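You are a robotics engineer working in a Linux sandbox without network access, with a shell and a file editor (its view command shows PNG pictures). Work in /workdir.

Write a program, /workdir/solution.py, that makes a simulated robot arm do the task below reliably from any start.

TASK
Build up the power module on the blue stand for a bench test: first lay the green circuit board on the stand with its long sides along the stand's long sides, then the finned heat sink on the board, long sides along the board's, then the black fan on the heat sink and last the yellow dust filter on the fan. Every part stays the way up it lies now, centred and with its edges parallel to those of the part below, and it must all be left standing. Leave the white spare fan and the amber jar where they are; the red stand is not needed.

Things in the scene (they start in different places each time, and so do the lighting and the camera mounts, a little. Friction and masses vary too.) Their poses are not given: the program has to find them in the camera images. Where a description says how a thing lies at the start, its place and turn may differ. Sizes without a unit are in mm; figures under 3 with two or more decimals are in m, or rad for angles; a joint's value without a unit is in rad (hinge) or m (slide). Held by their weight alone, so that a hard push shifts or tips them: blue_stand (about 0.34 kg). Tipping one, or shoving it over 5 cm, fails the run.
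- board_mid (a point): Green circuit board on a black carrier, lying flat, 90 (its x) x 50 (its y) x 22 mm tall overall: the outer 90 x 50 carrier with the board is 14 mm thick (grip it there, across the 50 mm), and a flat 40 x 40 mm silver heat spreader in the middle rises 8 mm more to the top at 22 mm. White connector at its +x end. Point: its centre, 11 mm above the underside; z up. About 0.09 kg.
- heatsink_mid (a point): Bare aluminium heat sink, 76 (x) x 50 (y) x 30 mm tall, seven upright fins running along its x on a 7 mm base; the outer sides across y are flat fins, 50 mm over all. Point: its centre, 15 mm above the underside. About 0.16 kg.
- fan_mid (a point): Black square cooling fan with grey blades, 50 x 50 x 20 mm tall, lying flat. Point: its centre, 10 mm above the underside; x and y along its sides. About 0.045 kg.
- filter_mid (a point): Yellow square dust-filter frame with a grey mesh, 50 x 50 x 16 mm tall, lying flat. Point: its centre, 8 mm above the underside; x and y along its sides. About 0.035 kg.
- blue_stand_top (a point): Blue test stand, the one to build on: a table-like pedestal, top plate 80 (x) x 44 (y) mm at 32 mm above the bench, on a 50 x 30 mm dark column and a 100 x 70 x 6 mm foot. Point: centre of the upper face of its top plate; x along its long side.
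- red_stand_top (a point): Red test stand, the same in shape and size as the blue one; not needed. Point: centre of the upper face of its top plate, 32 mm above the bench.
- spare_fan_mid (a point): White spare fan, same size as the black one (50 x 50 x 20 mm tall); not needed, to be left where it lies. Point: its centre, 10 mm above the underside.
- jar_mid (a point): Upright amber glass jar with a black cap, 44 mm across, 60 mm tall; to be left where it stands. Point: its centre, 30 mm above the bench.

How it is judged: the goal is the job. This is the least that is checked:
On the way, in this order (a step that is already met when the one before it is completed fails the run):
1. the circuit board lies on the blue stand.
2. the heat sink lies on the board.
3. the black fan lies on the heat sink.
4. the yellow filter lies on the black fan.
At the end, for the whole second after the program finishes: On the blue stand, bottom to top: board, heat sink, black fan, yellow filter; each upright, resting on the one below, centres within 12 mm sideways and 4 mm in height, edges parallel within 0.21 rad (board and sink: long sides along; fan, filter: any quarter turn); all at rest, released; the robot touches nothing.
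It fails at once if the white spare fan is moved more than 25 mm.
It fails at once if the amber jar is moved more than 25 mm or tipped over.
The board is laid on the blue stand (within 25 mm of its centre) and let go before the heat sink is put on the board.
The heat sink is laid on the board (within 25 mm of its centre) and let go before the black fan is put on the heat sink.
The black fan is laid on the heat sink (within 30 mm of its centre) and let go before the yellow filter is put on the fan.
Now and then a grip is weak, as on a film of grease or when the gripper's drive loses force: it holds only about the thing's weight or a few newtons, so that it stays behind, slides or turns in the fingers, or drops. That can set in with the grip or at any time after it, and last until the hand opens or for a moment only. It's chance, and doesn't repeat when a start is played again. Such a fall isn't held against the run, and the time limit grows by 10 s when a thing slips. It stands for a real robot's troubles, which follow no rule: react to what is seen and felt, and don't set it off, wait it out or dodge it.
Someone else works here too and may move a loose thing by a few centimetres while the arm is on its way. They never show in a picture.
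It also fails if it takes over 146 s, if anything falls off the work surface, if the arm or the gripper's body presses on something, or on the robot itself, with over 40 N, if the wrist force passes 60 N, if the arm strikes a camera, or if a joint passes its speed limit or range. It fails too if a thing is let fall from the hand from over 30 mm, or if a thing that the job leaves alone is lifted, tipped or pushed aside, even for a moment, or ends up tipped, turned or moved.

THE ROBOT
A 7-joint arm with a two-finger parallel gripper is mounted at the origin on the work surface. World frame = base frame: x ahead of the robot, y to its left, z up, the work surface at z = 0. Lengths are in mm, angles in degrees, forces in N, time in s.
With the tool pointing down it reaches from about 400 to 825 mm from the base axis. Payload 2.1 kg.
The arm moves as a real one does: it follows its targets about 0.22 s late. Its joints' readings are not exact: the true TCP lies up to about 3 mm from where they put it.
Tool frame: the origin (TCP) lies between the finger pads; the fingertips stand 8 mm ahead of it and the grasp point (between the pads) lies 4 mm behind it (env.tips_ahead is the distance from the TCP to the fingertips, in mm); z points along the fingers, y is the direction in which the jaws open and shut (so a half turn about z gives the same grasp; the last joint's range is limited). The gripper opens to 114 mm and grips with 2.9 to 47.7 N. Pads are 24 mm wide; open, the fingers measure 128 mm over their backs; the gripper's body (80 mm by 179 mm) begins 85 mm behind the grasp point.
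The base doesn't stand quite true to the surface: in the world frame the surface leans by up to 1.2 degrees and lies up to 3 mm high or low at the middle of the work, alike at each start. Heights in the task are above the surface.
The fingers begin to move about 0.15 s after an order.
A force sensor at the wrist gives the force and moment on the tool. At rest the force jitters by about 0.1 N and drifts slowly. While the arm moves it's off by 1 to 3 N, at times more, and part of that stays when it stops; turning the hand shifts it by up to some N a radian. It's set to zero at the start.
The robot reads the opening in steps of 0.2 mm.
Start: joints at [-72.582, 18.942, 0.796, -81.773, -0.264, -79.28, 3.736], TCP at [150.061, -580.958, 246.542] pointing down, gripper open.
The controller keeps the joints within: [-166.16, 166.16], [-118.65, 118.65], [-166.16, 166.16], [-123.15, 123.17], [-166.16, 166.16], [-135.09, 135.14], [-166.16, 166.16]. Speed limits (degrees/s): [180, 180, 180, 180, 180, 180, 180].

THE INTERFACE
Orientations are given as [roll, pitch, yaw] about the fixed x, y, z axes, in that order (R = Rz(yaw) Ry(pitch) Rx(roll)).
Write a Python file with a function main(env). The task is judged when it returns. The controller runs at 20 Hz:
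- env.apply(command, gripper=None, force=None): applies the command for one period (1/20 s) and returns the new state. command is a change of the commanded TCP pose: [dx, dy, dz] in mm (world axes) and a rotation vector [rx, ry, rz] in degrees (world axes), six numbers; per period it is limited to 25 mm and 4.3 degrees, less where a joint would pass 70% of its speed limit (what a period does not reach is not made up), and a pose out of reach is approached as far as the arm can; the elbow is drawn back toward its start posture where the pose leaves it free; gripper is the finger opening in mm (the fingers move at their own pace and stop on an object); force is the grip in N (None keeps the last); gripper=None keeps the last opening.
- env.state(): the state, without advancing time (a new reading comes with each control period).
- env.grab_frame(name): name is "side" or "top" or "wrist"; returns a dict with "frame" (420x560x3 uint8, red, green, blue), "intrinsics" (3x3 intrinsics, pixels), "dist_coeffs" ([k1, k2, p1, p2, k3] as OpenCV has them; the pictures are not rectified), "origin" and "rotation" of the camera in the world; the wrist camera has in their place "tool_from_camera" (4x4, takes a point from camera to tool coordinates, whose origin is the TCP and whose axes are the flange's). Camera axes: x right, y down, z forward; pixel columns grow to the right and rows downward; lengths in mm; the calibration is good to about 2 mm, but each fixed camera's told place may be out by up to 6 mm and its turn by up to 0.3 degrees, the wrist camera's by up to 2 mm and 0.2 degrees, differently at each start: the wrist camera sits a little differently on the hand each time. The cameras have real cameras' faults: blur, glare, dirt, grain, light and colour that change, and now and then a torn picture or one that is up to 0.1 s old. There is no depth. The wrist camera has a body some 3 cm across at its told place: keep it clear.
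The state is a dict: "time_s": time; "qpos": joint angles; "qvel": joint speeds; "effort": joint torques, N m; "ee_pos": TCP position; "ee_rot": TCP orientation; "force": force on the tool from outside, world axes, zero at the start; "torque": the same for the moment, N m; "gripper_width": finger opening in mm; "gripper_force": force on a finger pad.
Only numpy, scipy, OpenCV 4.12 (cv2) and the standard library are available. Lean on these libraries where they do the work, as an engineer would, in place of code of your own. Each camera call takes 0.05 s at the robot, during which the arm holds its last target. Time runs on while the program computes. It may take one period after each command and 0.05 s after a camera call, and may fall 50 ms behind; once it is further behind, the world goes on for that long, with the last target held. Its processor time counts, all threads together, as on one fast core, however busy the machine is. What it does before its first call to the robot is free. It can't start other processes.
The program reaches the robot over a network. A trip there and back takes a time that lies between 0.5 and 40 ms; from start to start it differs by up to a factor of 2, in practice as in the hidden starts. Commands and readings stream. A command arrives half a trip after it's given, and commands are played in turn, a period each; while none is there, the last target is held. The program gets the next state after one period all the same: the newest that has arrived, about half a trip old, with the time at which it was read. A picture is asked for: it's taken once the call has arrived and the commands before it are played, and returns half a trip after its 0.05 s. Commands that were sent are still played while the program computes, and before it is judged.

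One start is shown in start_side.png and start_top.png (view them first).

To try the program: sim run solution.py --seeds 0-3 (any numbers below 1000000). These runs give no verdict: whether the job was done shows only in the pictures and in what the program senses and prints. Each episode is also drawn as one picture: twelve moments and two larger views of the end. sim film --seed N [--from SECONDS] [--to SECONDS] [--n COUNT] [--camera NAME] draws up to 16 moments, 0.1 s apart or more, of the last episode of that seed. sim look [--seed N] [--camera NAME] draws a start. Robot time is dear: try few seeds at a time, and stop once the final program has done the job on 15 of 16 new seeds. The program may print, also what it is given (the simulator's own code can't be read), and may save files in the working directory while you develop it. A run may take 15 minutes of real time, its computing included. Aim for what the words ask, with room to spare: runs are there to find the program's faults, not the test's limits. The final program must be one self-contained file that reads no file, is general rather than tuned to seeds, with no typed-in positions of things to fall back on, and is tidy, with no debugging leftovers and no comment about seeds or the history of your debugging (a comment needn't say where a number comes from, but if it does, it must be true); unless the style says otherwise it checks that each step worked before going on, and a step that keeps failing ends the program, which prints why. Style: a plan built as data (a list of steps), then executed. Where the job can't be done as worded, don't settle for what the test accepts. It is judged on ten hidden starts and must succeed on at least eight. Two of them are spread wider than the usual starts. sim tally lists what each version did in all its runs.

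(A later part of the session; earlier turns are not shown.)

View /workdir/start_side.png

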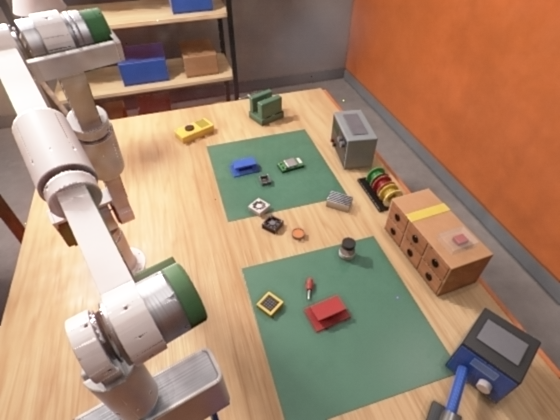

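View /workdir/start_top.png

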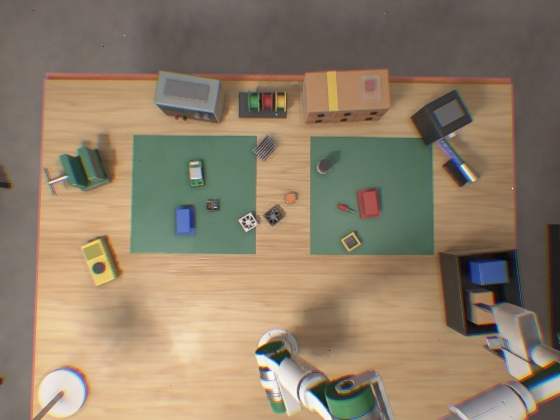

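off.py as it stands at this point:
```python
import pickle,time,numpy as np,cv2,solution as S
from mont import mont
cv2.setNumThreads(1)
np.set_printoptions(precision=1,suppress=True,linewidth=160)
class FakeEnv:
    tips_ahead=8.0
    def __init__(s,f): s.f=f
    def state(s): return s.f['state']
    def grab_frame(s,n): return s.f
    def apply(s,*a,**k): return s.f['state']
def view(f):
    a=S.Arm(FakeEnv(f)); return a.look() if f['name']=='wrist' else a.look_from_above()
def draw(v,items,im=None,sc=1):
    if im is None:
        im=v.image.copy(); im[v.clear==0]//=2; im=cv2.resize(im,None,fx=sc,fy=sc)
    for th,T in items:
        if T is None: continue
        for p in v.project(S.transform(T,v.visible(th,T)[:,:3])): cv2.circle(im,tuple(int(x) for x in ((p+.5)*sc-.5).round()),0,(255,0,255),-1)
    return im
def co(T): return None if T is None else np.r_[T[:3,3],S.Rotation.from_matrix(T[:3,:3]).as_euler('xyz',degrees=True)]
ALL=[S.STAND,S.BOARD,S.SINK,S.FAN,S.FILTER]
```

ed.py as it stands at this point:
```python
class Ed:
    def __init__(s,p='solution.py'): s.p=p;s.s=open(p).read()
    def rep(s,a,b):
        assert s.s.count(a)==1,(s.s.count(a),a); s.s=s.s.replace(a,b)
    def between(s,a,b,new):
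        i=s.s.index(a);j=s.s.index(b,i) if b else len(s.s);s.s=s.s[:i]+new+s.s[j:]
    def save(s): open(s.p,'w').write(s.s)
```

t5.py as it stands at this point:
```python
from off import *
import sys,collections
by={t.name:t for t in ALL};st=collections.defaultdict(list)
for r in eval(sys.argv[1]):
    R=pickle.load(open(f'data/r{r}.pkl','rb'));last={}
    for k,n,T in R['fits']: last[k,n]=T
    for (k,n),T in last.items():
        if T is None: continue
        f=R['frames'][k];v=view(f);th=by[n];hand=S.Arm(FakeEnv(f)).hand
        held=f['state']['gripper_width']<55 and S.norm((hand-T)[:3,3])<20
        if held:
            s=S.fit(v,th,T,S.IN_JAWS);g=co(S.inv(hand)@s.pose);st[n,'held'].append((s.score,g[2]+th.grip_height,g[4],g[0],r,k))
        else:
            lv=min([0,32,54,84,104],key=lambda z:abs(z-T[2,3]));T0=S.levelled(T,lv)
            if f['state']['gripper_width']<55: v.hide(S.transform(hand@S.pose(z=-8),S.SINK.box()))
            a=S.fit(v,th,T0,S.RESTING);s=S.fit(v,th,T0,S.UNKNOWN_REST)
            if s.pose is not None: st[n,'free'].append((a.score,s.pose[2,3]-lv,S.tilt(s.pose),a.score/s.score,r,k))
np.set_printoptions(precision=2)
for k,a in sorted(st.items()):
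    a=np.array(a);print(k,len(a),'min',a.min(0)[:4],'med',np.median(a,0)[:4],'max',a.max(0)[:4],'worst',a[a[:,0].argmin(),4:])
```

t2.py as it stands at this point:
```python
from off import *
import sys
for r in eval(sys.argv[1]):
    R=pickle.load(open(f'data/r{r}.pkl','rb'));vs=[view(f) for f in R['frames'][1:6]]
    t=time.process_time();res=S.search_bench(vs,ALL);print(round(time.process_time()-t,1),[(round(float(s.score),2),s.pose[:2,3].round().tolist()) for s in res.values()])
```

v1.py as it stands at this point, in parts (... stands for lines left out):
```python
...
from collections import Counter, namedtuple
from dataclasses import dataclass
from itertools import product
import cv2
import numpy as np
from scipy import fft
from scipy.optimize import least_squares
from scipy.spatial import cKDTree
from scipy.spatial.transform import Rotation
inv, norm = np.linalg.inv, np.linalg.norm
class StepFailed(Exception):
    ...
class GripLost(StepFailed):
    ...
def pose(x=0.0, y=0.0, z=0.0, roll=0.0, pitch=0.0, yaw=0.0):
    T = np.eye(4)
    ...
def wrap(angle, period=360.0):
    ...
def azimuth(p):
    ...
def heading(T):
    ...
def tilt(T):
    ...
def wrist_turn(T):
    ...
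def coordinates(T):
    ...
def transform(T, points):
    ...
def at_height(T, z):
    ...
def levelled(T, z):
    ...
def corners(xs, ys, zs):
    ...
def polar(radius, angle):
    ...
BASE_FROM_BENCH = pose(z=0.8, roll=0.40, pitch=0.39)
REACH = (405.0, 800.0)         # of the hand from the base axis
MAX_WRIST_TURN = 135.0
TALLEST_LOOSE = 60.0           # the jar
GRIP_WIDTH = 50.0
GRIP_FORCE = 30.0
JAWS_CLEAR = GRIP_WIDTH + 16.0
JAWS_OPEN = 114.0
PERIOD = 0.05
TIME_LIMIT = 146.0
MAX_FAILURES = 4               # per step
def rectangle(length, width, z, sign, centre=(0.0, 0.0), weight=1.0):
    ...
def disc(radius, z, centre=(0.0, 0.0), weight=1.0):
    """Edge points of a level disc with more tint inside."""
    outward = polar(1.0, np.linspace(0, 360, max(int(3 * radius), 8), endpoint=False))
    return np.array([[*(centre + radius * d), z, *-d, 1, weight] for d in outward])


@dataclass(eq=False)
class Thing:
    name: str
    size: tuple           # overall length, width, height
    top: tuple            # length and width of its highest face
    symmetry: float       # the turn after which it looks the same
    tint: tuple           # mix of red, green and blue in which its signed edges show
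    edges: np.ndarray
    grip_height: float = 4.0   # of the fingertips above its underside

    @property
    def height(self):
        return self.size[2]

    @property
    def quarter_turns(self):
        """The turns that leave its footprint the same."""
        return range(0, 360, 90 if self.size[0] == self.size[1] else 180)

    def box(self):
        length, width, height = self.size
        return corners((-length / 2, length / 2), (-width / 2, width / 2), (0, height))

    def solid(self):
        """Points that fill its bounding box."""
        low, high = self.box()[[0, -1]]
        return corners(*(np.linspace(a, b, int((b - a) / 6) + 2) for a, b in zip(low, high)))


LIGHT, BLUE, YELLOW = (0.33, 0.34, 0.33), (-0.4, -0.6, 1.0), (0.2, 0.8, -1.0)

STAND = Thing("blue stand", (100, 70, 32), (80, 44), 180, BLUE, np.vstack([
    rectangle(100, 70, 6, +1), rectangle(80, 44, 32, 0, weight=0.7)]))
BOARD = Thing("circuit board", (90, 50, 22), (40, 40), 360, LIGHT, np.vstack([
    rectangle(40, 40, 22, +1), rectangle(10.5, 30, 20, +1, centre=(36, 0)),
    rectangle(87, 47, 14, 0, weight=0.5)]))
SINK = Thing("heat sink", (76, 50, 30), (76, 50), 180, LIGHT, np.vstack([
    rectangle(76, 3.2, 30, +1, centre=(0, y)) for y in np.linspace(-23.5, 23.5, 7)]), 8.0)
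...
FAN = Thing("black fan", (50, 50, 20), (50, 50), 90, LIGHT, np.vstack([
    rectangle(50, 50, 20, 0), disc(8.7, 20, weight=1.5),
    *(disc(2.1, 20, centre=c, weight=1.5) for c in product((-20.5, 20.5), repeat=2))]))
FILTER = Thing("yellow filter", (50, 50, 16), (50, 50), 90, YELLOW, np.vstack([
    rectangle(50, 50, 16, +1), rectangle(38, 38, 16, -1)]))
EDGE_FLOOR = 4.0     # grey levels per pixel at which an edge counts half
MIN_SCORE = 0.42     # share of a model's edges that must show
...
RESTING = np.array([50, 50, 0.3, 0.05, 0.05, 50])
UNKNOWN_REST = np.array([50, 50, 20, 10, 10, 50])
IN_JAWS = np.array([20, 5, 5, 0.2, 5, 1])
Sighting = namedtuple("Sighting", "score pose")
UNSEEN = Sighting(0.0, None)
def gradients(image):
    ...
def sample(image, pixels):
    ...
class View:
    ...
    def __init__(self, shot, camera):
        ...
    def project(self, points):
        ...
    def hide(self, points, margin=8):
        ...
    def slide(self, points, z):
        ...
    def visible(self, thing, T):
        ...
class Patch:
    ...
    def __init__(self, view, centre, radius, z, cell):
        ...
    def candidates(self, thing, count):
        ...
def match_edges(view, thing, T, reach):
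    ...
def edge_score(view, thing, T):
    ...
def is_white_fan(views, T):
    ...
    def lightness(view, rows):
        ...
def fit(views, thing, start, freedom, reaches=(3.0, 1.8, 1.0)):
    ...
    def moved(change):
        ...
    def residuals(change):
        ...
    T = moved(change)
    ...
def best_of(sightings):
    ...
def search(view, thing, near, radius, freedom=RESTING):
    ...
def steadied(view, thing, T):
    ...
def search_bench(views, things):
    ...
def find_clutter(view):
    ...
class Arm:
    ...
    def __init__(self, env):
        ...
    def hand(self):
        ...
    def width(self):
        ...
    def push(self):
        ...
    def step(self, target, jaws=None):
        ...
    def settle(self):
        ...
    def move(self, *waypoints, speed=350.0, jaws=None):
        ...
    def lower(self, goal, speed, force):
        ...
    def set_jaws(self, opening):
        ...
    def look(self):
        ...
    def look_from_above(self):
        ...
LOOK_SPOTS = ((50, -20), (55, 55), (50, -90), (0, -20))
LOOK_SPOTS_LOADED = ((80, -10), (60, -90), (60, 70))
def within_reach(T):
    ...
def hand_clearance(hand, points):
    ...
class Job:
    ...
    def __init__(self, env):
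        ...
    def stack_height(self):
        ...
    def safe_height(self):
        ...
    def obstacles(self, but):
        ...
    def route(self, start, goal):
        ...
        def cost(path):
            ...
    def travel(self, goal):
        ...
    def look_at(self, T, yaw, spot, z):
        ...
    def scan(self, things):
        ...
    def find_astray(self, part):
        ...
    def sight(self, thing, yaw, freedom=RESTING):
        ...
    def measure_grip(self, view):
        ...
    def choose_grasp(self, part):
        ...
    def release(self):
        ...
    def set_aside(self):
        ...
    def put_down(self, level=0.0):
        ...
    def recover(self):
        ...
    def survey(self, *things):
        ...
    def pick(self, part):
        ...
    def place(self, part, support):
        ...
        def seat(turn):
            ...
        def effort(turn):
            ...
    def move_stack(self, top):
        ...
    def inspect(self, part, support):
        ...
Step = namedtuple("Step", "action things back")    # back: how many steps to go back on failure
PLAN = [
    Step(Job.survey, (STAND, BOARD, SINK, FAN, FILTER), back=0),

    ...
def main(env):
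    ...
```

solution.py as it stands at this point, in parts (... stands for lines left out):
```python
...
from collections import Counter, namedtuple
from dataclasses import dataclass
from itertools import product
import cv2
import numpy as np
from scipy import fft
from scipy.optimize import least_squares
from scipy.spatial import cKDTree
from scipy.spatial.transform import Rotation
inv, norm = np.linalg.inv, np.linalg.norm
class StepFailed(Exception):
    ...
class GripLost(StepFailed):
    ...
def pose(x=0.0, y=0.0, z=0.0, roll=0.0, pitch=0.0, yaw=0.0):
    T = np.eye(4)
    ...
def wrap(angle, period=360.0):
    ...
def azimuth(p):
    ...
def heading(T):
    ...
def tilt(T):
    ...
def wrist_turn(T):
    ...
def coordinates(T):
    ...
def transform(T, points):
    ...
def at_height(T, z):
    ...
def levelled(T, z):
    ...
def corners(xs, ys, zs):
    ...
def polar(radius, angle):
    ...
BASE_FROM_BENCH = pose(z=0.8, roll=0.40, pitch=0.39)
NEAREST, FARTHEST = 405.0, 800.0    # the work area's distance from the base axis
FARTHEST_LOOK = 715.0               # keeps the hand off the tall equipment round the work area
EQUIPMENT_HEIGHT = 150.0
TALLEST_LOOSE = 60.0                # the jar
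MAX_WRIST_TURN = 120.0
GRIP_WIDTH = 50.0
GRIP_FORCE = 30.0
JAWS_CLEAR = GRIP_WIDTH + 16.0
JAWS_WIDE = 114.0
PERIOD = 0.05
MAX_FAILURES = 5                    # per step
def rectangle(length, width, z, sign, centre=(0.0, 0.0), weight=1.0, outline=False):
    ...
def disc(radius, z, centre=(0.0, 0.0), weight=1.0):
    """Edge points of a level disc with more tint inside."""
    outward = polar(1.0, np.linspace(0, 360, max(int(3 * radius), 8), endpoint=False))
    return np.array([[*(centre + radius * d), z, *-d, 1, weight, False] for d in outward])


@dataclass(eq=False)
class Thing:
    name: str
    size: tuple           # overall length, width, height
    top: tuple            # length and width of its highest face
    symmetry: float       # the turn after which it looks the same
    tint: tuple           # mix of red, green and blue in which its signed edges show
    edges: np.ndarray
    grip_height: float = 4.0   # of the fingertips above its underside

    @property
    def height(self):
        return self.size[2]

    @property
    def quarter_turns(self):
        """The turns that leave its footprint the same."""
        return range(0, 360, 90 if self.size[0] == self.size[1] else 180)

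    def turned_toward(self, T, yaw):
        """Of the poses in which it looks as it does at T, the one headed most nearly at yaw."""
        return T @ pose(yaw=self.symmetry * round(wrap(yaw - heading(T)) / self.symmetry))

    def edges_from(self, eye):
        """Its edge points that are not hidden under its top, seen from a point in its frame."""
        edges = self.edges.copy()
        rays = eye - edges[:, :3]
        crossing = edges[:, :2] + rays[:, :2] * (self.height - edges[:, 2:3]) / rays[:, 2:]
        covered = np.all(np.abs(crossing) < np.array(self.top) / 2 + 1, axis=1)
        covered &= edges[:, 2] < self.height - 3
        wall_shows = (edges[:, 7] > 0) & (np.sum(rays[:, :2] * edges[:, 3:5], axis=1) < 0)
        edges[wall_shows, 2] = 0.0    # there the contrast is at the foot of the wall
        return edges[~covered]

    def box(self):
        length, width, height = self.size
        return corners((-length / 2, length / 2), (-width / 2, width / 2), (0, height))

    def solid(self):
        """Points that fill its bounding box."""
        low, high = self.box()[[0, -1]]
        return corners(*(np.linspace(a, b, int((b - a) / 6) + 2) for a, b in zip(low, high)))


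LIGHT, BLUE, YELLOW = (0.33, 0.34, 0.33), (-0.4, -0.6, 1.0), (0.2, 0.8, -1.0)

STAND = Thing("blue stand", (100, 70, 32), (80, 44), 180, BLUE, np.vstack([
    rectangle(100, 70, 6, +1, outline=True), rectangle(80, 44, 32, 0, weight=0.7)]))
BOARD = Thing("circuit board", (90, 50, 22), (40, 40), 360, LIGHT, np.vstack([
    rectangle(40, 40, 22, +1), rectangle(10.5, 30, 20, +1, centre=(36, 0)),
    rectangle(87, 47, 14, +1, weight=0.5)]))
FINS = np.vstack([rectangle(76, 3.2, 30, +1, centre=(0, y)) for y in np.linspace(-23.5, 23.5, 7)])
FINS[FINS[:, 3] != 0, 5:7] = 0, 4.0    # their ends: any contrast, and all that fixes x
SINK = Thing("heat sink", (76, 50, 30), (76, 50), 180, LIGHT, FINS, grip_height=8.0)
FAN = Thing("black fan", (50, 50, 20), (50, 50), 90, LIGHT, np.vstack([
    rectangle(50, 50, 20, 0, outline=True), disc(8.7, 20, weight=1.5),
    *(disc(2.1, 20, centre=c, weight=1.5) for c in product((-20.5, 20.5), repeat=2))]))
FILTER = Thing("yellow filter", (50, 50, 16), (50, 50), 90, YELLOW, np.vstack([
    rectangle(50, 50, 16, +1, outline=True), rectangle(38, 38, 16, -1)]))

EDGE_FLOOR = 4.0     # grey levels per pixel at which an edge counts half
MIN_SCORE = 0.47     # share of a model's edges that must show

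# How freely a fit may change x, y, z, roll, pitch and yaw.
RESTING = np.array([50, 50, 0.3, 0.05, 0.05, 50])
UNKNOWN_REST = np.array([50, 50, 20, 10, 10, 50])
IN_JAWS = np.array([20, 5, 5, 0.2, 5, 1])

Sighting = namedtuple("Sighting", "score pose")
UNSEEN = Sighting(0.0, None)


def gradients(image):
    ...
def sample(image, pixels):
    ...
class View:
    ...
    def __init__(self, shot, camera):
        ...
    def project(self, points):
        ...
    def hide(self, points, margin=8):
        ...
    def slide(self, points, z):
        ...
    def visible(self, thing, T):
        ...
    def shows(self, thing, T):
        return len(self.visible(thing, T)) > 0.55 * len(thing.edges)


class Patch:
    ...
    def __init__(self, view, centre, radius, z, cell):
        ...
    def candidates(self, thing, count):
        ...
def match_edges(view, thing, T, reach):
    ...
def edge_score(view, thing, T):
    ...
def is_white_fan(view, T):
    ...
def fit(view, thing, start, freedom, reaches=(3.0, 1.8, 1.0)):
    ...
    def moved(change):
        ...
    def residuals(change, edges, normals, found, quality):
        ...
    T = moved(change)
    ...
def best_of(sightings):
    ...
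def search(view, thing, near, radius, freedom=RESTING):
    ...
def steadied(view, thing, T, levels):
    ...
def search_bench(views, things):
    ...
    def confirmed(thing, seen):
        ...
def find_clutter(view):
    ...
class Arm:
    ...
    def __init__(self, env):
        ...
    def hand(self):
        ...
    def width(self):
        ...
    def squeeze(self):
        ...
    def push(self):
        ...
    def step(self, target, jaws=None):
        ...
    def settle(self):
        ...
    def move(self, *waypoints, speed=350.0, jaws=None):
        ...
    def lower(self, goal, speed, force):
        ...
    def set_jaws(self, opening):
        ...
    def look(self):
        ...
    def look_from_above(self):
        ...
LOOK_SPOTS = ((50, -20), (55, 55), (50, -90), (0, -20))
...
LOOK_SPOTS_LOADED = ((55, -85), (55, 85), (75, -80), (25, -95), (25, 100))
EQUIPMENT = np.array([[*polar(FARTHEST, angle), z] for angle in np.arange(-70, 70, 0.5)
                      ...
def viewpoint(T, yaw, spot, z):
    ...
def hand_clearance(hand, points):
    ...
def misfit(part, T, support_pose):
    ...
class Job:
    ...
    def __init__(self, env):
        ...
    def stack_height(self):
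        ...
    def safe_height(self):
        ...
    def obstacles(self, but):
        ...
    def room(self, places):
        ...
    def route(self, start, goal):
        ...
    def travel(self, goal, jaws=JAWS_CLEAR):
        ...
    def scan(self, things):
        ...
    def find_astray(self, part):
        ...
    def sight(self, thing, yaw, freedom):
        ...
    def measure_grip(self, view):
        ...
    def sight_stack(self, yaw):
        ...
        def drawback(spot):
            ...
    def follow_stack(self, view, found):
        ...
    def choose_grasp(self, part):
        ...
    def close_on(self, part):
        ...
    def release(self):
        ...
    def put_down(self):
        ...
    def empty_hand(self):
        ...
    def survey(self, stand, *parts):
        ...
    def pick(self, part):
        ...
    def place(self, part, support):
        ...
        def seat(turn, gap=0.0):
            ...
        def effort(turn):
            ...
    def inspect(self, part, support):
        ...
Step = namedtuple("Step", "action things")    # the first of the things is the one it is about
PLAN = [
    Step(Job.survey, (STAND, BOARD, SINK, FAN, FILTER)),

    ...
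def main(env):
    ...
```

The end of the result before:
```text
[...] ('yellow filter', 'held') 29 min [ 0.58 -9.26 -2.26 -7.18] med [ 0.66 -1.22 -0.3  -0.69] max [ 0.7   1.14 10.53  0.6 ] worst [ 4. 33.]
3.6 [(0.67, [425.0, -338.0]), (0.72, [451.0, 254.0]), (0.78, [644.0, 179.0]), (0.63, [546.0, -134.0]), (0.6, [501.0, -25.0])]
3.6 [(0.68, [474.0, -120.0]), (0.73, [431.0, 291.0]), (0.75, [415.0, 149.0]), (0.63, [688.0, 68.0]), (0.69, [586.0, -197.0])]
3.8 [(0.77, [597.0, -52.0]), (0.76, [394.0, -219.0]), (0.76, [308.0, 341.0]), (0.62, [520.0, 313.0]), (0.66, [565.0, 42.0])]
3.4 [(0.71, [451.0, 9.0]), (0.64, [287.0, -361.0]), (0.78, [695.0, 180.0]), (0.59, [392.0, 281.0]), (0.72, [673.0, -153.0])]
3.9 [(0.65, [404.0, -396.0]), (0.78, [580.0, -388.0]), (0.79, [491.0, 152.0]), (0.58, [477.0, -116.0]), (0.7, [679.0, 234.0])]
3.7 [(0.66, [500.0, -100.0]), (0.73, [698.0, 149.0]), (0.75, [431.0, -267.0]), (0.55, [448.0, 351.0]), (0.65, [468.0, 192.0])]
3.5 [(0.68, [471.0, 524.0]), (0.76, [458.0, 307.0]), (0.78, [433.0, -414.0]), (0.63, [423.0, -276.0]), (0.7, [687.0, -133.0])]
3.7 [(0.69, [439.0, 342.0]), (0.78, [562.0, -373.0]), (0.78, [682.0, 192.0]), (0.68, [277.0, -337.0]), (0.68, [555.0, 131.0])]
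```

```bash
cd /workdir; cat > t6.py <<'E'
from off import *
import sys
by={t.name:t for t in ALL};ims=[]
for r in eval(sys.argv[1]):
    R=pickle.load(open(f'data/r{r}.pkl','rb'));last={}
    for k,n,T in R['fits']: last[k,n]=T
    for (k,n),T in last.items():
        if T is None: continue
        f=R['frames'][k];v=view(f);th=by[n];hand=S.Arm(FakeEnv(f)).hand
        if f['state']['gripper_width']<55 and S.norm((hand-T)[:3,3])<20:
            s=S.fit(v,th,T,S.IN_JAWS);g=co(S.inv(hand)@s.pose)
            d=S.norm(S.transform(T,th.box())-S.transform(s.pose,th.box()),axis=1).max()
            if d>3.5:
                print(r,k,n,round(d,1),round(s.score,2),round(S.edge_score(v,th,T),2),g,co(S.inv(hand)@T))
                ims.append(draw(v,[(th,s.pose)],sc=2)[340:740,300:700])
mont(ims[:12],4,'m.png')
E
python3 t6.py 'range(8)'
```

View /workdir/m.png

```text
0 10 circuit board 4.2 0.68 0.67 [-1.3  0.6 -4.3 -0.1  2.3  0.1] [ 0.2  0.1 -2.7 -0.  -0.6 -0. ]
0 11 circuit board 4.1 0.67 0.65 [-1.5  0.6 -4.5 -0.1  2.3  0.2] [ 0.   0.4 -3.1 -0.1 -0.6  0.1]
2 10 circuit board 5.0 0.74 0.7 [-1.5 -1.6 -6.3 -0.2  3.   0.4] [ 0.3 -1.7 -4.3 -0.1 -0.3 -0.2]
2 11 circuit board 4.2 0.75 0.71 [-1.7 -1.6 -6.6 -0.2  3.3  0.4] [-0.2 -1.4 -5.1 -0.1  0.4 -0. ]
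2 22 black fan 6.3 0.62 0.66 [-3.5 -1.6 -8.6  0.   6.3 -0. ] [-0.8 -1.9 -5.3  0.   1.1  0.1]
2 31 yellow filter 12.7 0.69 0.59 [ -6.6  -0.8 -13.2   0.   10.1  -0.2] [-1.1 -1.7 -5.8  0.   1.3  0. ]
3 34 yellow filter 13.7 0.69 0.66 [ -6.7  -0.3 -13.3   0.   10.4  -0.1] [-1.  -1.3 -5.  -0.   1.3 -0.1]
4 35 yellow filter 13.4 0.67 0.61 [ -7.2  -0.7 -13.    0.1  10.5  -0.1] [-1.6 -1.9 -5.   0.   1.5 -0. ]
4 36 yellow filter 4.1 0.7 0.68 [-0.1 -2.1 -2.9  0.  -1.1 -0.1] [-1.8 -1.8 -5.3  0.   1.7 -0. ]
5 24 black fan 3.6 0.66 0.65 [-0.5 -1.5 -2.4  0.1  1.1 -0.1] [-1.5 -1.  -5.2  0.1  0.1 -0.1]
5 30 yellow filter 10.4 0.66 0.65 [ -4.5  -0.4 -10.2   0.    7.9  -0.1] [-0.1 -1.3 -4.3  0.  -0.  -0.1]
5 31 yellow filter 12.1 0.62 0.54 [ -5.3  -0.5 -10.7   0.    9.7  -0.3] [-0.1 -1.3 -4.3  0.  -0.  -0.1]
5 32 yellow filter 12.3 0.66 0.64 [ -5.4  -0.7 -10.8   0.    9.9  -0.4] [-0.1 -1.3 -4.3  0.  -0.  -0.1]
7 23 black fan 3.9 0.63 0.64 [ -0.5  -0.9 -11.3   0.1  -3.6   0.9] [ 1.  -1.3 -8.9  0.1 -6.1  0.3]
7 27 black fan 4.6 0.64 0.65 [ -0.4  -0.8 -11.3   0.1  -3.    1. ] [ 1.4 -1.3 -8.6  0.1 -6.2  0.4]
7 31 black fan 4.2 0.63 0.64 [ -0.2  -0.9 -11.1   0.1  -3.1   0.8] [ 1.4 -1.3 -8.7  0.1 -6.5  0.3]
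```

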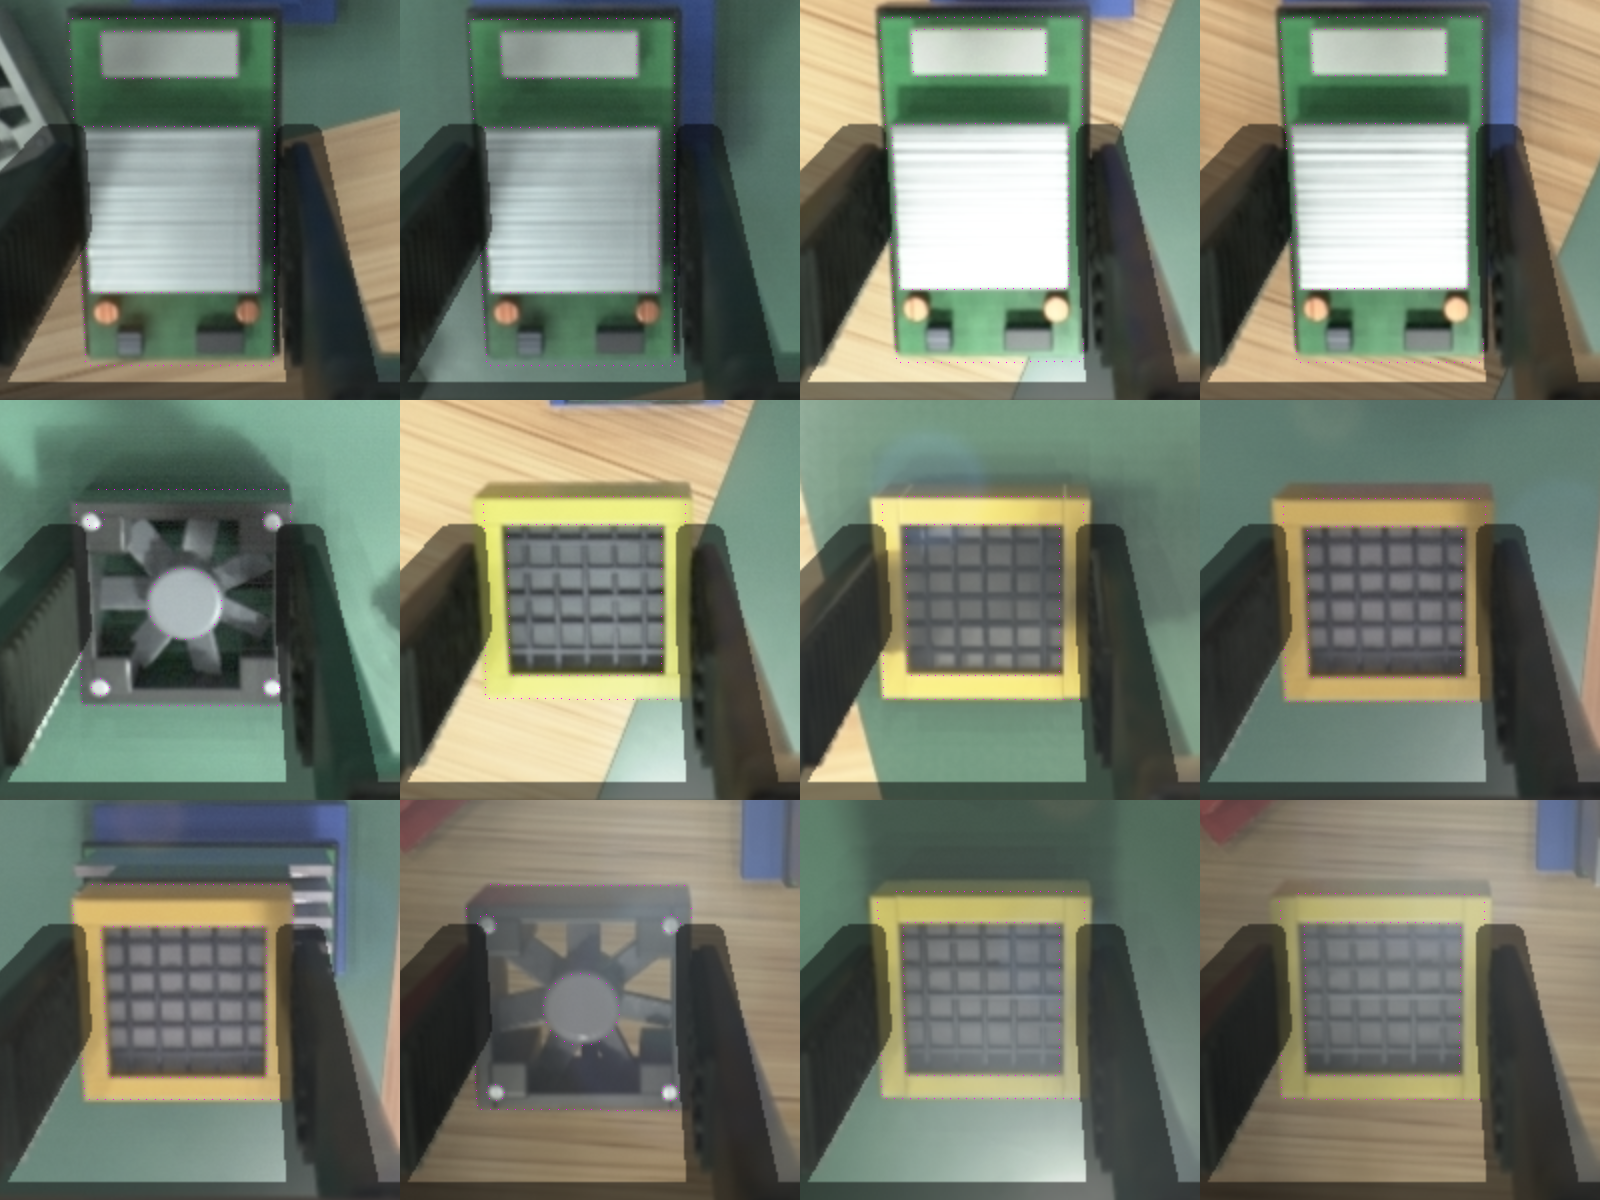

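```bash
cd /workdir; python3 - <<'E'
from ed import Ed
e=Ed()
e.rep("rectangle(100, 70, 6, +1, outline=True)","rectangle(100, 70, 6, +1)")
e.between("    def edges_from(self","    def box(",'''    def edges_from(self, eye):
        """Its usable edge points as seen from a point in its own frame.

        Left out are those under its top, and those on a wall that shows: the picture may have
        that edge at the wall's top or at its foot.
        """
        edges = self.edges
        rays = eye - edges[:, :3]
        crossing = edges[:, :2] + rays[:, :2] * (self.height - edges[:, 2:3]) / rays[:, 2:]
        covered = np.all(np.abs(crossing) < np.array(self.top) / 2 + 1, axis=1)
        covered &= edges[:, 2] < self.height - 3
        wall_width = -np.sum(rays[:, :2] * edges[:, 3:5], axis=1) * self.height / rays[:, 2]
        return edges[~covered & (wall_width * edges[:, 7] < 0.5)]

''')
e.rep("return len(self.visible(thing, T)) > 0.55 * len(thing.edges)","usable = thing.edges_from(transform(inv(T), self.origin))\n        return len(self.visible(thing, T)) > 0.55 * len(usable)")
e.rep("IN_JAWS = np.array([20, 5, 5, 0.2, 5, 1])","IN_JAWS = np.array([1.5, 1, 5, 0.2, 4, 0.5])")
e.save()
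E
cat > t7.py <<'E'
from off import *
import sys,collections
by={t.name:t for t in ALL};st=collections.defaultdict(list)
for r in range(8):
    R=pickle.load(open(f'data/r{r}.pkl','rb'));last={}
    for k,n,T in R['fits']: last[k,n]=T
    for (k,n),T in last.items():
        f=R['frames'][k]
        if T is None or f['state']['gripper_width']<55: continue
        v=view(f);th=by[n];lv=min([0,32,54,84,104],key=lambda z:abs(z-T[2,3]));T=S.fit(v,th,S.levelled(T,lv),S.RESTING).pose
        ed,nr,fo,q=S.match_edges(v,th,T,1.5);px=v.project(S.transform(T,ed[:,:3]));d=np.sum((fo-px)*nr,1)*S.norm(v.origin-T[:3,3]-[0,0,th.height])/378
        for e,dd,qq in zip(ed,d,q):
            if qq>.4 and max(abs(e[3:5]))>.999: st[n,e[2],int(e[3]),int(e[4]),round(e[0] if abs(e[3])>.5 else e[1],1)].append(dd*(e[3]+e[4]))
for k,a in sorted(st.items()):
    if k[0]!='heat sink' or k[2]: print(k[0],[float(x) for x in k[1:]],len(a),round(np.median(a),2))
E
python3 t7.py;python3 t5.py 'range(8)'; python3 t6.py 'range(8)'; python3 t2.py 'range(8)'
```

```text
black fan [20.0, -1.0, 0.0, -18.4] 66 -0.37
black fan [20.0, -1.0, 0.0, 8.7] 33 0.13
black fan [20.0, -1.0, 0.0, 22.6] 66 -0.24
black fan [20.0, -1.0, 0.0, 25.0] 563 0.0
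black fan [20.0, 0.0, -1.0, -18.4] 66 -0.13
black fan [20.0, 0.0, -1.0, 22.6] 66 -0.12
black fan [20.0, 0.0, -1.0, 25.0] 790 0.0
black fan [20.0, 0.0, 1.0, -25.0] 606 -0.12
black fan [20.0, 0.0, 1.0, -22.6] 66 0.31
black fan [20.0, 0.0, 1.0, 18.4] 66 0.49
black fan [20.0, 1.0, 0.0, -25.0] 672 0.0
black fan [20.0, 1.0, 0.0, -22.6] 66 0.19
black fan [20.0, 1.0, 0.0, -8.7] 29 0.0
black fan [20.0, 1.0, 0.0, 18.4] 65 0.25
circuit board [14.0, -1.0, 0.0, 43.5] 545 -0.62
circuit board [14.0, 0.0, -1.0, 23.5] 1125 -0.62
circuit board [14.0, 0.0, 1.0, -23.5] 1105 0.62
circuit board [14.0, 1.0, 0.0, -43.5] 466 0.38
circuit board [20.0, -1.0, 0.0, 41.2] 405 0.0
circuit board [20.0, 0.0, -1.0, 15.0] 131 0.0
circuit board [20.0, 0.0, 1.0, -15.0] 132 0.0
circuit board [20.0, 1.0, 0.0, 30.8] 405 0.0
circuit board [22.0, -1.0, 0.0, 20.0] 533 0.0
circuit board [22.0, 0.0, -1.0, 20.0] 537 0.0
circuit board [22.0, 0.0, 1.0, -20.0] 538 0.0
circuit board [22.0, 1.0, 0.0, -20.0] 540 0.0
heat sink [30.0, -1.0, 0.0, 38.0] 253 0.0
heat sink [30.0, 1.0, 0.0, -38.0] 261 0.0
yellow filter [16.0, -1.0, 0.0, -19.0] 420 0.13
yellow filter [16.0, -1.0, 0.0, 25.0] 507 0.13
yellow filter [16.0, 0.0, -1.0, -19.0] 419 0.13
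yellow filter [16.0, 0.0, -1.0, 25.0] 570 0.13
yellow filter [16.0, 0.0, 1.0, -25.0] 454 -0.13
yellow filter [16.0, 0.0, 1.0, 19.0] 419 -0.13
yellow filter [16.0, 1.0, 0.0, -25.0] 579 -0.13
yellow filter [16.0, 1.0, 0.0, 19.0] 418 -0.13
('black fan', 'free') 41 min [ 0.55 -3.83  0.25  0.96] med [0.64 0.82 2.08 1.  ] max [0.75 3.03 7.79 1.06] worst [ 5. 31.]
('black fan', 'held') 34 min [ 0.58 -4.44 -5.5  -1.76] med [ 0.67 -0.08  1.28 -0.48] max [0.75 5.2  3.42 1.47] worst [ 7. 31.]
('blue stand', 'free') 8 min [ 0.65 -2.59  0.33  0.99] med [ 0.68 -0.28  1.39  0.99] max [0.72 1.34 2.14 1.  ] worst [ 0. 10.]
('circuit board', 'free') 35 min [ 0.66 -4.86  0.37  0.92] med [ 0.76 -2.2   1.35  0.99] max [0.82 0.5  3.7  1.01] worst [ 3. 11.]
('circuit board', 'held') 30 min [ 0.65 -3.41 -1.95 -1.69] med [ 0.72 -1.48 -0.27 -1.03] max [ 0.78 -0.14  3.26 -0.46] worst [ 1. 10.]
('heat sink', 'free') 32 min [ 0.74 -0.81  0.09  0.99] med [0.81 0.48 0.56 1.  ] max [0.85 2.03 2.74 1.01] worst [ 5. 14.]
('heat sink', 'held') 29 min [ 0.64 -5.69 -0.7  -0.82] med [ 0.78 -0.12  0.35 -0.12] max [0.83 1.02 1.23 0.33] worst [ 3. 21.]
('yellow filter', 'free') 24 min [ 0.67 -1.38  0.19  0.99] med [0.74 1.21 1.5  1.  ] max [0.76 3.03 2.92 1.  ] worst [ 0. 28.]
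('yellow filter', 'held') 29 min [ 0.59 -2.49 -0.93 -1.83] med [ 0.68 -1.3   0.55 -1.17] max [ 0.73  0.41  1.45 -0.03] worst [ 3. 37.]
0 10 circuit board 3.9 0.68 0.67 [-1.2  0.6 -4.1 -0.1  2.2  0.1] [ 0.2  0.1 -2.7 -0.  -0.6 -0. ]
0 11 circuit board 3.8 0.67 0.65 [-1.4  0.6 -4.5 -0.1  2.2  0.2] [ 0.   0.4 -3.1 -0.1 -0.6  0.1]
2 10 circuit board 4.7 0.73 0.7 [-1.4 -1.6 -6.2 -0.2  2.7  0.2] [ 0.3 -1.7 -4.3 -0.1 -0.3 -0.2]
2 11 circuit board 4.0 0.74 0.71 [-1.7 -1.6 -6.5 -0.2  3.3  0.2] [-0.2 -1.4 -5.1 -0.1  0.4 -0. ]
3.8 [(0.66, [426.0, -337.0]), (0.72, [451.0, 254.0]), (0.78, [644.0, 179.0]), (0.64, [545.0, -134.0]), (0.63, [503.0, -25.0])]
3.6 [(0.64, [474.0, -120.0]), (0.73, [431.0, 291.0]), (0.75, [415.0, 149.0]), (0.65, [688.0, 68.0]), (0.69, [586.0, -197.0])]
3.9 [(0.77, [597.0, -53.0]), (0.76, [394.0, -219.0]), (0.76, [308.0, 341.0]), (0.66, [520.0, 313.0]), (0.69, [564.0, 43.0])]
3.7 [(0.73, [450.0, 5.0]), (0.64, [287.0, -361.0]), (0.78, [695.0, 180.0]), (0.59, [392.0, 279.0]), (0.73, [673.0, -153.0])]
4.4 [(0.65, [405.0, -396.0]), (0.78, [580.0, -388.0]), (0.79, [491.0, 152.0]), (0.58, [477.0, -116.0]), (0.71, [679.0, 234.0])]
4.2 [(0.66, [500.0, -101.0]), (0.73, [698.0, 149.0]), (0.75, [431.0, -267.0]), (0.62, [447.0, 351.0]), (0.66, [468.0, 192.0])]
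4.1 [(0.68, [471.0, 524.0]), (0.76, [458.0, 307.0]), (0.78, [433.0, -414.0]), (0.63, [423.0, -276.0]), (0.7, [687.0, -133.0])]
4.0 [(0.69, [440.0, 342.0]), (0.78, [562.0, -373.0]), (0.78, [682.0, 192.0]), (0.71, [277.0, -336.0]), (0.68, [555.0, 132.0])]
```

```bash
cd /workdir; sed -i 's/rectangle(87, 47, 14/rectangle(86, 46, 14/; s/disc(2.1, 20/disc(1.9, 20/' solution.py
cat > inject.py <<'E'

_ap=Rec.apply;INJ=dict(job=None,until=-1,inplace=False,over=False)
def _apply(s,c,**k):
    j=INJ['job']
    if j and j.held and j.arm.holding and j.held.name in DROPS:
        d=norm((j.arm.hand-j.poses[STAND])[:2,3]);d0=norm((j.arm.hand-j.poses[j.held])[:2,3])
        kind,val=DROPS[j.held.name]
        if (kind=='from' and d0>val) or (kind=='to' and d<val):
            del DROPS[j.held.name];INJ['until']=s.t+0.2;log('INJECT',co(j.arm.hand))
    if INJ['until']>0:
        if s.t<INJ['until']: k['gripper']=53.0
        else: k['gripper']=0.0;INJ['until']=-1
    return _ap(s,c,**k)
Rec.apply=_apply
hook(Job,'__init__',lambda r,j,e:INJ.update(job=j))
E
mk(){ (cat solution.py hooks.py; echo "DROPS=$2"; cat inject.py) > $1; }
mk devA.py "{'circuit board':('from',120),'yellow filter':('from',100)}"
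mk devB.py "{'heat sink':('to',75),'black fan':('to',15)}"
mk devC.py "{'black fan':('to',75),'circuit board':('to',60)}"
sim run devA.py --seeds 4; sim run devB.py --seeds 7; sim run devC.py --seeds 8
```

```text
seed 4: ran (113.57 s, 6.0 s of it while the program computed)
  peaks (forces smoothed over 0.04 s; joint_speed as a share of its limit): {'wrist_N': 17.26, 'joint_speed': 0.35}
  printed:
    place failed at 29 s: the part slipped from the jaws.
    The circuit board lies on the blue stand, 0.3 mm off centre, turned 0.1 and tilted 0 degrees.
    The heat sink lies on the circuit board, 0.8 mm off centre, turned 0.0 and tilted 0 degrees.
    The black fan lies on the heat sink, 0.4 mm off centre, turned 0.1 and tilted 0 degrees.
    place failed at 93 s: the part slipped from the jaws.
    The yellow filter lies on the black fan, 0.4 mm off centre, turned 0.2 and tilted 0 degrees.
    The power module is built.
    record 8
seed 4 drawn, picture: /workdir/pics/film_12_4.png
1 run
seed 7: ran (140.22 s, 12.28 s of it while the program computed)
  peaks (forces smoothed over 0.04 s; joint_speed as a share of its limit): {'wrist_N': 11.35, 'joint_speed': 0.64}
  printed:
    The circuit board lies on the blue stand, 2.3 mm off centre, turned 0.1 and tilted 0 degrees.
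    place failed at 43 s: the part slipped from the jaws.
    pick failed at 62 s: the heat sink is nowhere to be seen.
    pick failed at 79 s: the heat sink is nowhere to be seen.
    pick failed at 100 s: the heat sink is nowhere to be seen.
    pick failed at 118 s: the heat sink is nowhere to be seen.
    pick failed at 138 s: the heat sink is nowhere to be seen.
    Giving up: pick has failed 5 times.
    record 9
seed 7 drawn, picture: /workdir/pics/film_13_7.png
1 run
seed 8: ran (142.55 s, 7.71 s of it while the program computed)
  peaks (forces smoothed over 0.04 s; joint_speed as a share of its limit): {'wrist_N': 17.5, 'joint_speed': 0.37}; upsets: ['board was moved 16 mm at 16.2 s']
  printed:
    place failed at 29 s: the part slipped from the jaws.
    The circuit board lies on the blue stand, 0.4 mm off centre, turned 0.0 and tilted 0 degrees.
    The heat sink lies on the circuit board, 0.8 mm off centre, turned 0.1 and tilted 0 degrees.
    place failed at 80 s: the part slipped from the jaws.
    The black fan lies on the heat sink, 0.6 mm off centre, turned 0.1 and tilted 0 degrees.
    The yellow filter lies on the black fan, 0.8 mm off centre, turned 0.1 and tilted 0 degrees.
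    The power module is built.
    record 10
seed 8 drawn, picture: /workdir/pics/film_14_8.png
1 run
```

```bash
cd /workdir; grep -A14 INJECT data/r9.txt; grep -A22 INJECT data/r10.txt; grep -A8 INJECT data/r8.txt; python3 - <<'E'
from off import *
ims=[]
for r in (9,10,8):
    R=pickle.load(open(f'data/r{r}.pkl','rb'))
    for l in R['log']:
        if 'INJECT' in l:
            k=int(l.split()[1][1:]);ims+= [R['frames'][k+1]['frame']]+([R['frames'][k+2]['frame']] if r!=8 else [])
mont(ims,3,'m.png')
E
```

View /workdir/m.png

```text
  42.7 f16 INJECT [393.2 272.9  85.7   0.2  -0.2  -6.4]
  43.2 f16 PRINT place failed at 43 s: the part slipped from the jaws.
  45.8 f17 search heat sink 0.37 [410.6  47.2   1.8   2.1   0.1  89.9]
  45.8 f17 search heat sink 0.4 [384.9  53.4  27.7   0.1  -1.6  90.2]
  45.8 f17 search heat sink 0.36 [424.   63.   69.4  -1.7  -2.8  90.4]
  48.1 f18 search heat sink 0.38 [412.6  38.9   2.2   1.    2.4  90.1]
  48.1 f18 search heat sink 0.4 [391.7  40.   34.7  -4.   -0.6  90.2]
  48.1 f18 search heat sink 0.38 [422.4  39.2  71.6  26.7   0.6  90.9]
  62.0 f24 bench heat sink 0.0 None
  62.0 f24 PRINT pick failed at 62 s: the heat sink is nowhere to be seen.
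  66.1 f25 search heat sink 0.38 [410.2  48.3   2.2   3.   -1.2  89.6]
  66.1 f25 search heat sink 0.41 [384.9  53.5  27.8   0.1  -1.5  90.2]
  66.1 f25 search heat sink 0.37 [423.4  64.4  68.6  -0.7  -4.8  90.2]
  67.7 f26 search heat sink 0.37 [412.7  39.3   2.3   0.8   2.5  90.2]
  67.7 f26 search heat sink 0.39 [391.4  40.4  34.2  -3.7  -0.8  90.3]
  28.4 f10 INJECT [ 427.5 -384.5   82.8    0.1    0.1   -7.1]
  28.9 f10 PRINT place failed at 29 s: the part slipped from the jaws.
  31.4 f11 search circuit board 0.83 [ 466.4 -425.3   30.5   -1.6    0.9   -7.7]
  31.4 f11 search circuit board 0.83 [ 466.3 -425.4   31.3   -1.7    0.8   -7.6]
  31.4 f11 search circuit board 0.83 [ 466.3 -425.4   31.4   -1.7    0.8   -7.7]
  33.8 f12 search circuit board 0.83 [ 466.7 -425.4   31.2   -0.     0.5   -7.6]
  33.8 f12 steadied circuit board 0.83 [ 466.7 -425.4   31.2   -0.     0.5   -7.6] -> [ 466.8 -425.4   31.8    0.     0.    -7.6]
  35.4 f13 steadied circuit board 0.78 [ 466.9 -426.1   32.    -1.4    0.1   -7.5] -> [ 467.  -425.7   32.    -0.     0.    -7.6]
  37.4 f13 lower False hand [ 466.7 -425.6   36.5    0.     0.1   -7.6] goal [ 467.  -425.7   36. ]
  39.2 f15 grip circuit board 0.0 0.76 [-0.  -0.5 -4.1 -0.  -0.  -0. ] w 49.6 F 30.0
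  40.8 f16 grip circuit board 0.0 0.75 [-0.  -0.5 -4.1 -0.  -0.  -0. ] w 49.6 F 30.0
  40.8 f16 search blue stand 0.72 [ 455.  -437.9   -0.1   -0.     0.   172.8]
  42.6 f17 grip circuit board 0.0 0.75 [-0.  -0.5 -4.1 -0.  -0.  -0. ] w 49.6 F 30.0
  43.8 f17 lower True hand [ 454.8 -437.4   35.8    0.     0.1   -7.2] goal [ 455.1 -437.4   30.1]
  45.5 f17 released
  46.7 f18 search circuit board 0.82 [ 454.9 -438.4   30.8   -0.5   -0.4   -7.2]
  46.7 f18 steadied circuit board 0.82 [ 454.9 -438.4   30.8   -0.5   -0.4   -7.2] -> [ 454.8 -438.3   31.8   -0.    -0.    -7.2]
  46.7 f18 PRINT The circuit board lies on the blue stand, 0.4 mm off centre, turned 0.0 and tilted 0 degrees.
  48.9 f19 search heat sink 0.84 [ 577.4 -165.2    0.8    1.6    0.8   27.4]
  48.9 f19 steadied heat sink 0.84 [ 577.4 -165.2    0.8    1.6    0.8   27.4] -> [ 578.  -165.8    0.2    0.     0.    27.5]
  50.4 f20 steadied heat sink 0.84 [ 577.  -166.5    0.6   -1.2    0.6   27.5] -> [ 576.8 -165.9    0.1   -0.     0.    27.5]
  52.7 f20 lower False hand [ 576.9 -165.9    8.5    0.     0.    27.5] goal [ 576.8 -165.9    8.1]
  54.5 f22 grip heat sink 0.0 0.83 [-0.  -0.4 -7.9 -0.   0.  -0.2] w 49.9 F 30.0
--
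  79.5 f30 INJECT [ 422.3 -370.6  108.3    0.1    0.    -6.6]
  79.9 f30 PRINT place failed at 80 s: the part slipped from the jaws.
  83.3 f31 search black fan 0.42 [ 438.9 -286.6    1.9    4.6    2.2   18.1]
  83.3 f31 search black fan 0.42 [ 439.1 -289.7    7.5    2.9    2.4   18.3]
  83.3 f31 search black fan 0.26 [ 449.2 -323.1   79.2   -8.8   -5.2   17.2]
  84.7 f32 search black fan 0.32 [ 438.7 -428.    -9.8   -3.9   -0.9  -19.4]
  84.7 f32 search black fan 0.0 None
  84.7 f32 search black fan 0.0 None
  97.0 f38 bench black fan 0.47 [ 440.8 -286.6    0.     0.     0.    16.7]
 100.7 f39 search black fan 0.44 [ 445.5 -283.1    9.2    2.6  -12.9   17.3]
 101.9 f40 search black fan 0.41 [ 440.3 -285.4    3.8   -0.2   -1.    17.1]
 104.2 f41 search black fan 0.42 [ 449.6 -282.6   10.     0.5  -17.7   16.9]
 106.1 f42 search black fan 0.5 [ 439.7 -284.6    0.2    4.6    2.8   17.9]
 106.1 f42 steadied black fan 0.5 [ 439.7 -284.6    0.2    4.6    2.8   17.9] -> [ 441.  -285.5    0.     0.     0.    17.6]
 108.1 f43 search black fan 0.45 [ 441.1 -285.2   -0.     0.     0.    17.3]
 110.3 f43 lower False hand [ 440.9 -285.5    4.7   -0.     0.   -72.4] goal [ 441.  -285.5    4. ]
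 112.1 f45 grip black fan 0.0 0.4 [ 0.   0.1 -4.7  0.   0.   0. ] w 49.8 F 30.0
 114.6 f46 grip black fan 0.0 0.4 [ 0.   0.1 -4.7  0.   0.   0. ] w 49.8 F 30.0
 114.6 f46 search heat sink 0.83 [ 456.3 -438.4   54.3   -0.     0.    -6.2]
 116.6 f47 grip black fan 0.0 0.38 [ 0.   0.1 -4.7  0.   0.   0. ] w 49.8 F 30.0
 118.0 f47 lower True hand [ 455.8 -438.4   88.    -0.    -0.   -96.3] goal [ 456.1 -438.3   82.7]
 119.6 f47 released
 121.0 f48 search black fan 0.43 [ 454.3 -438.3   84.2   -2.8    0.2  -96.5]
  28.8 f10 INJECT [466.3  19.7  83.2   0.   -0.1  31.7]
  29.3 f10 PRINT place failed at 29 s: the part slipped from the jaws.
  31.5 f11 search circuit board 0.81 [ 467.1   63.8   26.6   -0.     1.1 -150.3]
  31.5 f11 search circuit board 0.81 [ 467.7   64.    29.3    0.2    1.2 -150.4]
  31.5 f11 search circuit board 0.81 [ 467.7   63.9   29.4    0.4    1.1 -150.4]
  33.9 f12 search circuit board 0.82 [ 468.2   64.6   29.7   -0.5    0.8 -150.1]
  33.9 f12 steadied circuit board 0.82 [ 468.2   64.6   29.7   -0.5    0.8 -150.1] -> [ 468.3   64.4   31.5   -0.     0.  -150.1]
  35.4 f13 steadied circuit board 0.78 [ 468.6   63.1   29.9    2.5   -0.1 -150.2] -> [ 468.7   63.9   31.7    0.     0.  -150.3]
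  37.5 f13 lower False hand [468.4  63.5  35.8   0.    0.   29.7] goal [468.7  63.9  35.7]
--
  92.1 f36 INJECT [505.4 350.5 130.6  -0.   -0.4  33.3]
  92.6 f36 PRINT place failed at 93 s: the part slipped from the jaws.
  95.4 f37 search yellow filter 0.74 [461.5 273.4  -0.7   1.7  -1.4  30.9]
  95.4 f37 search yellow filter 0.74 [461.5 272.5   2.1  -1.   -0.2  31.3]
  96.9 f38 search yellow filter 0.77 [460.9 273.   -0.8   0.7   1.9  31.2]
  96.9 f38 steadied yellow filter 0.77 [460.9 273.   -0.8   0.7   1.9  31.2] -> [461.4 273.1  -0.    0.    0.   31.3]
  98.8 f39 steadied yellow filter 0.76 [461.1 272.8  -1.1   1.9  -0.1  30.9] -> [461.7 272.5  -0.    0.   -0.   31.1]
 100.9 f39 lower False hand [461.6 272.2   4.4  -0.    0.   31. ] goal [461.7 272.5   4. ]
 102.8 f41 grip yellow filter 0.0 0.73 [-0.1 -1.3 -4.5  0.  -0.   0. ] w 49.8 F 30.0
```

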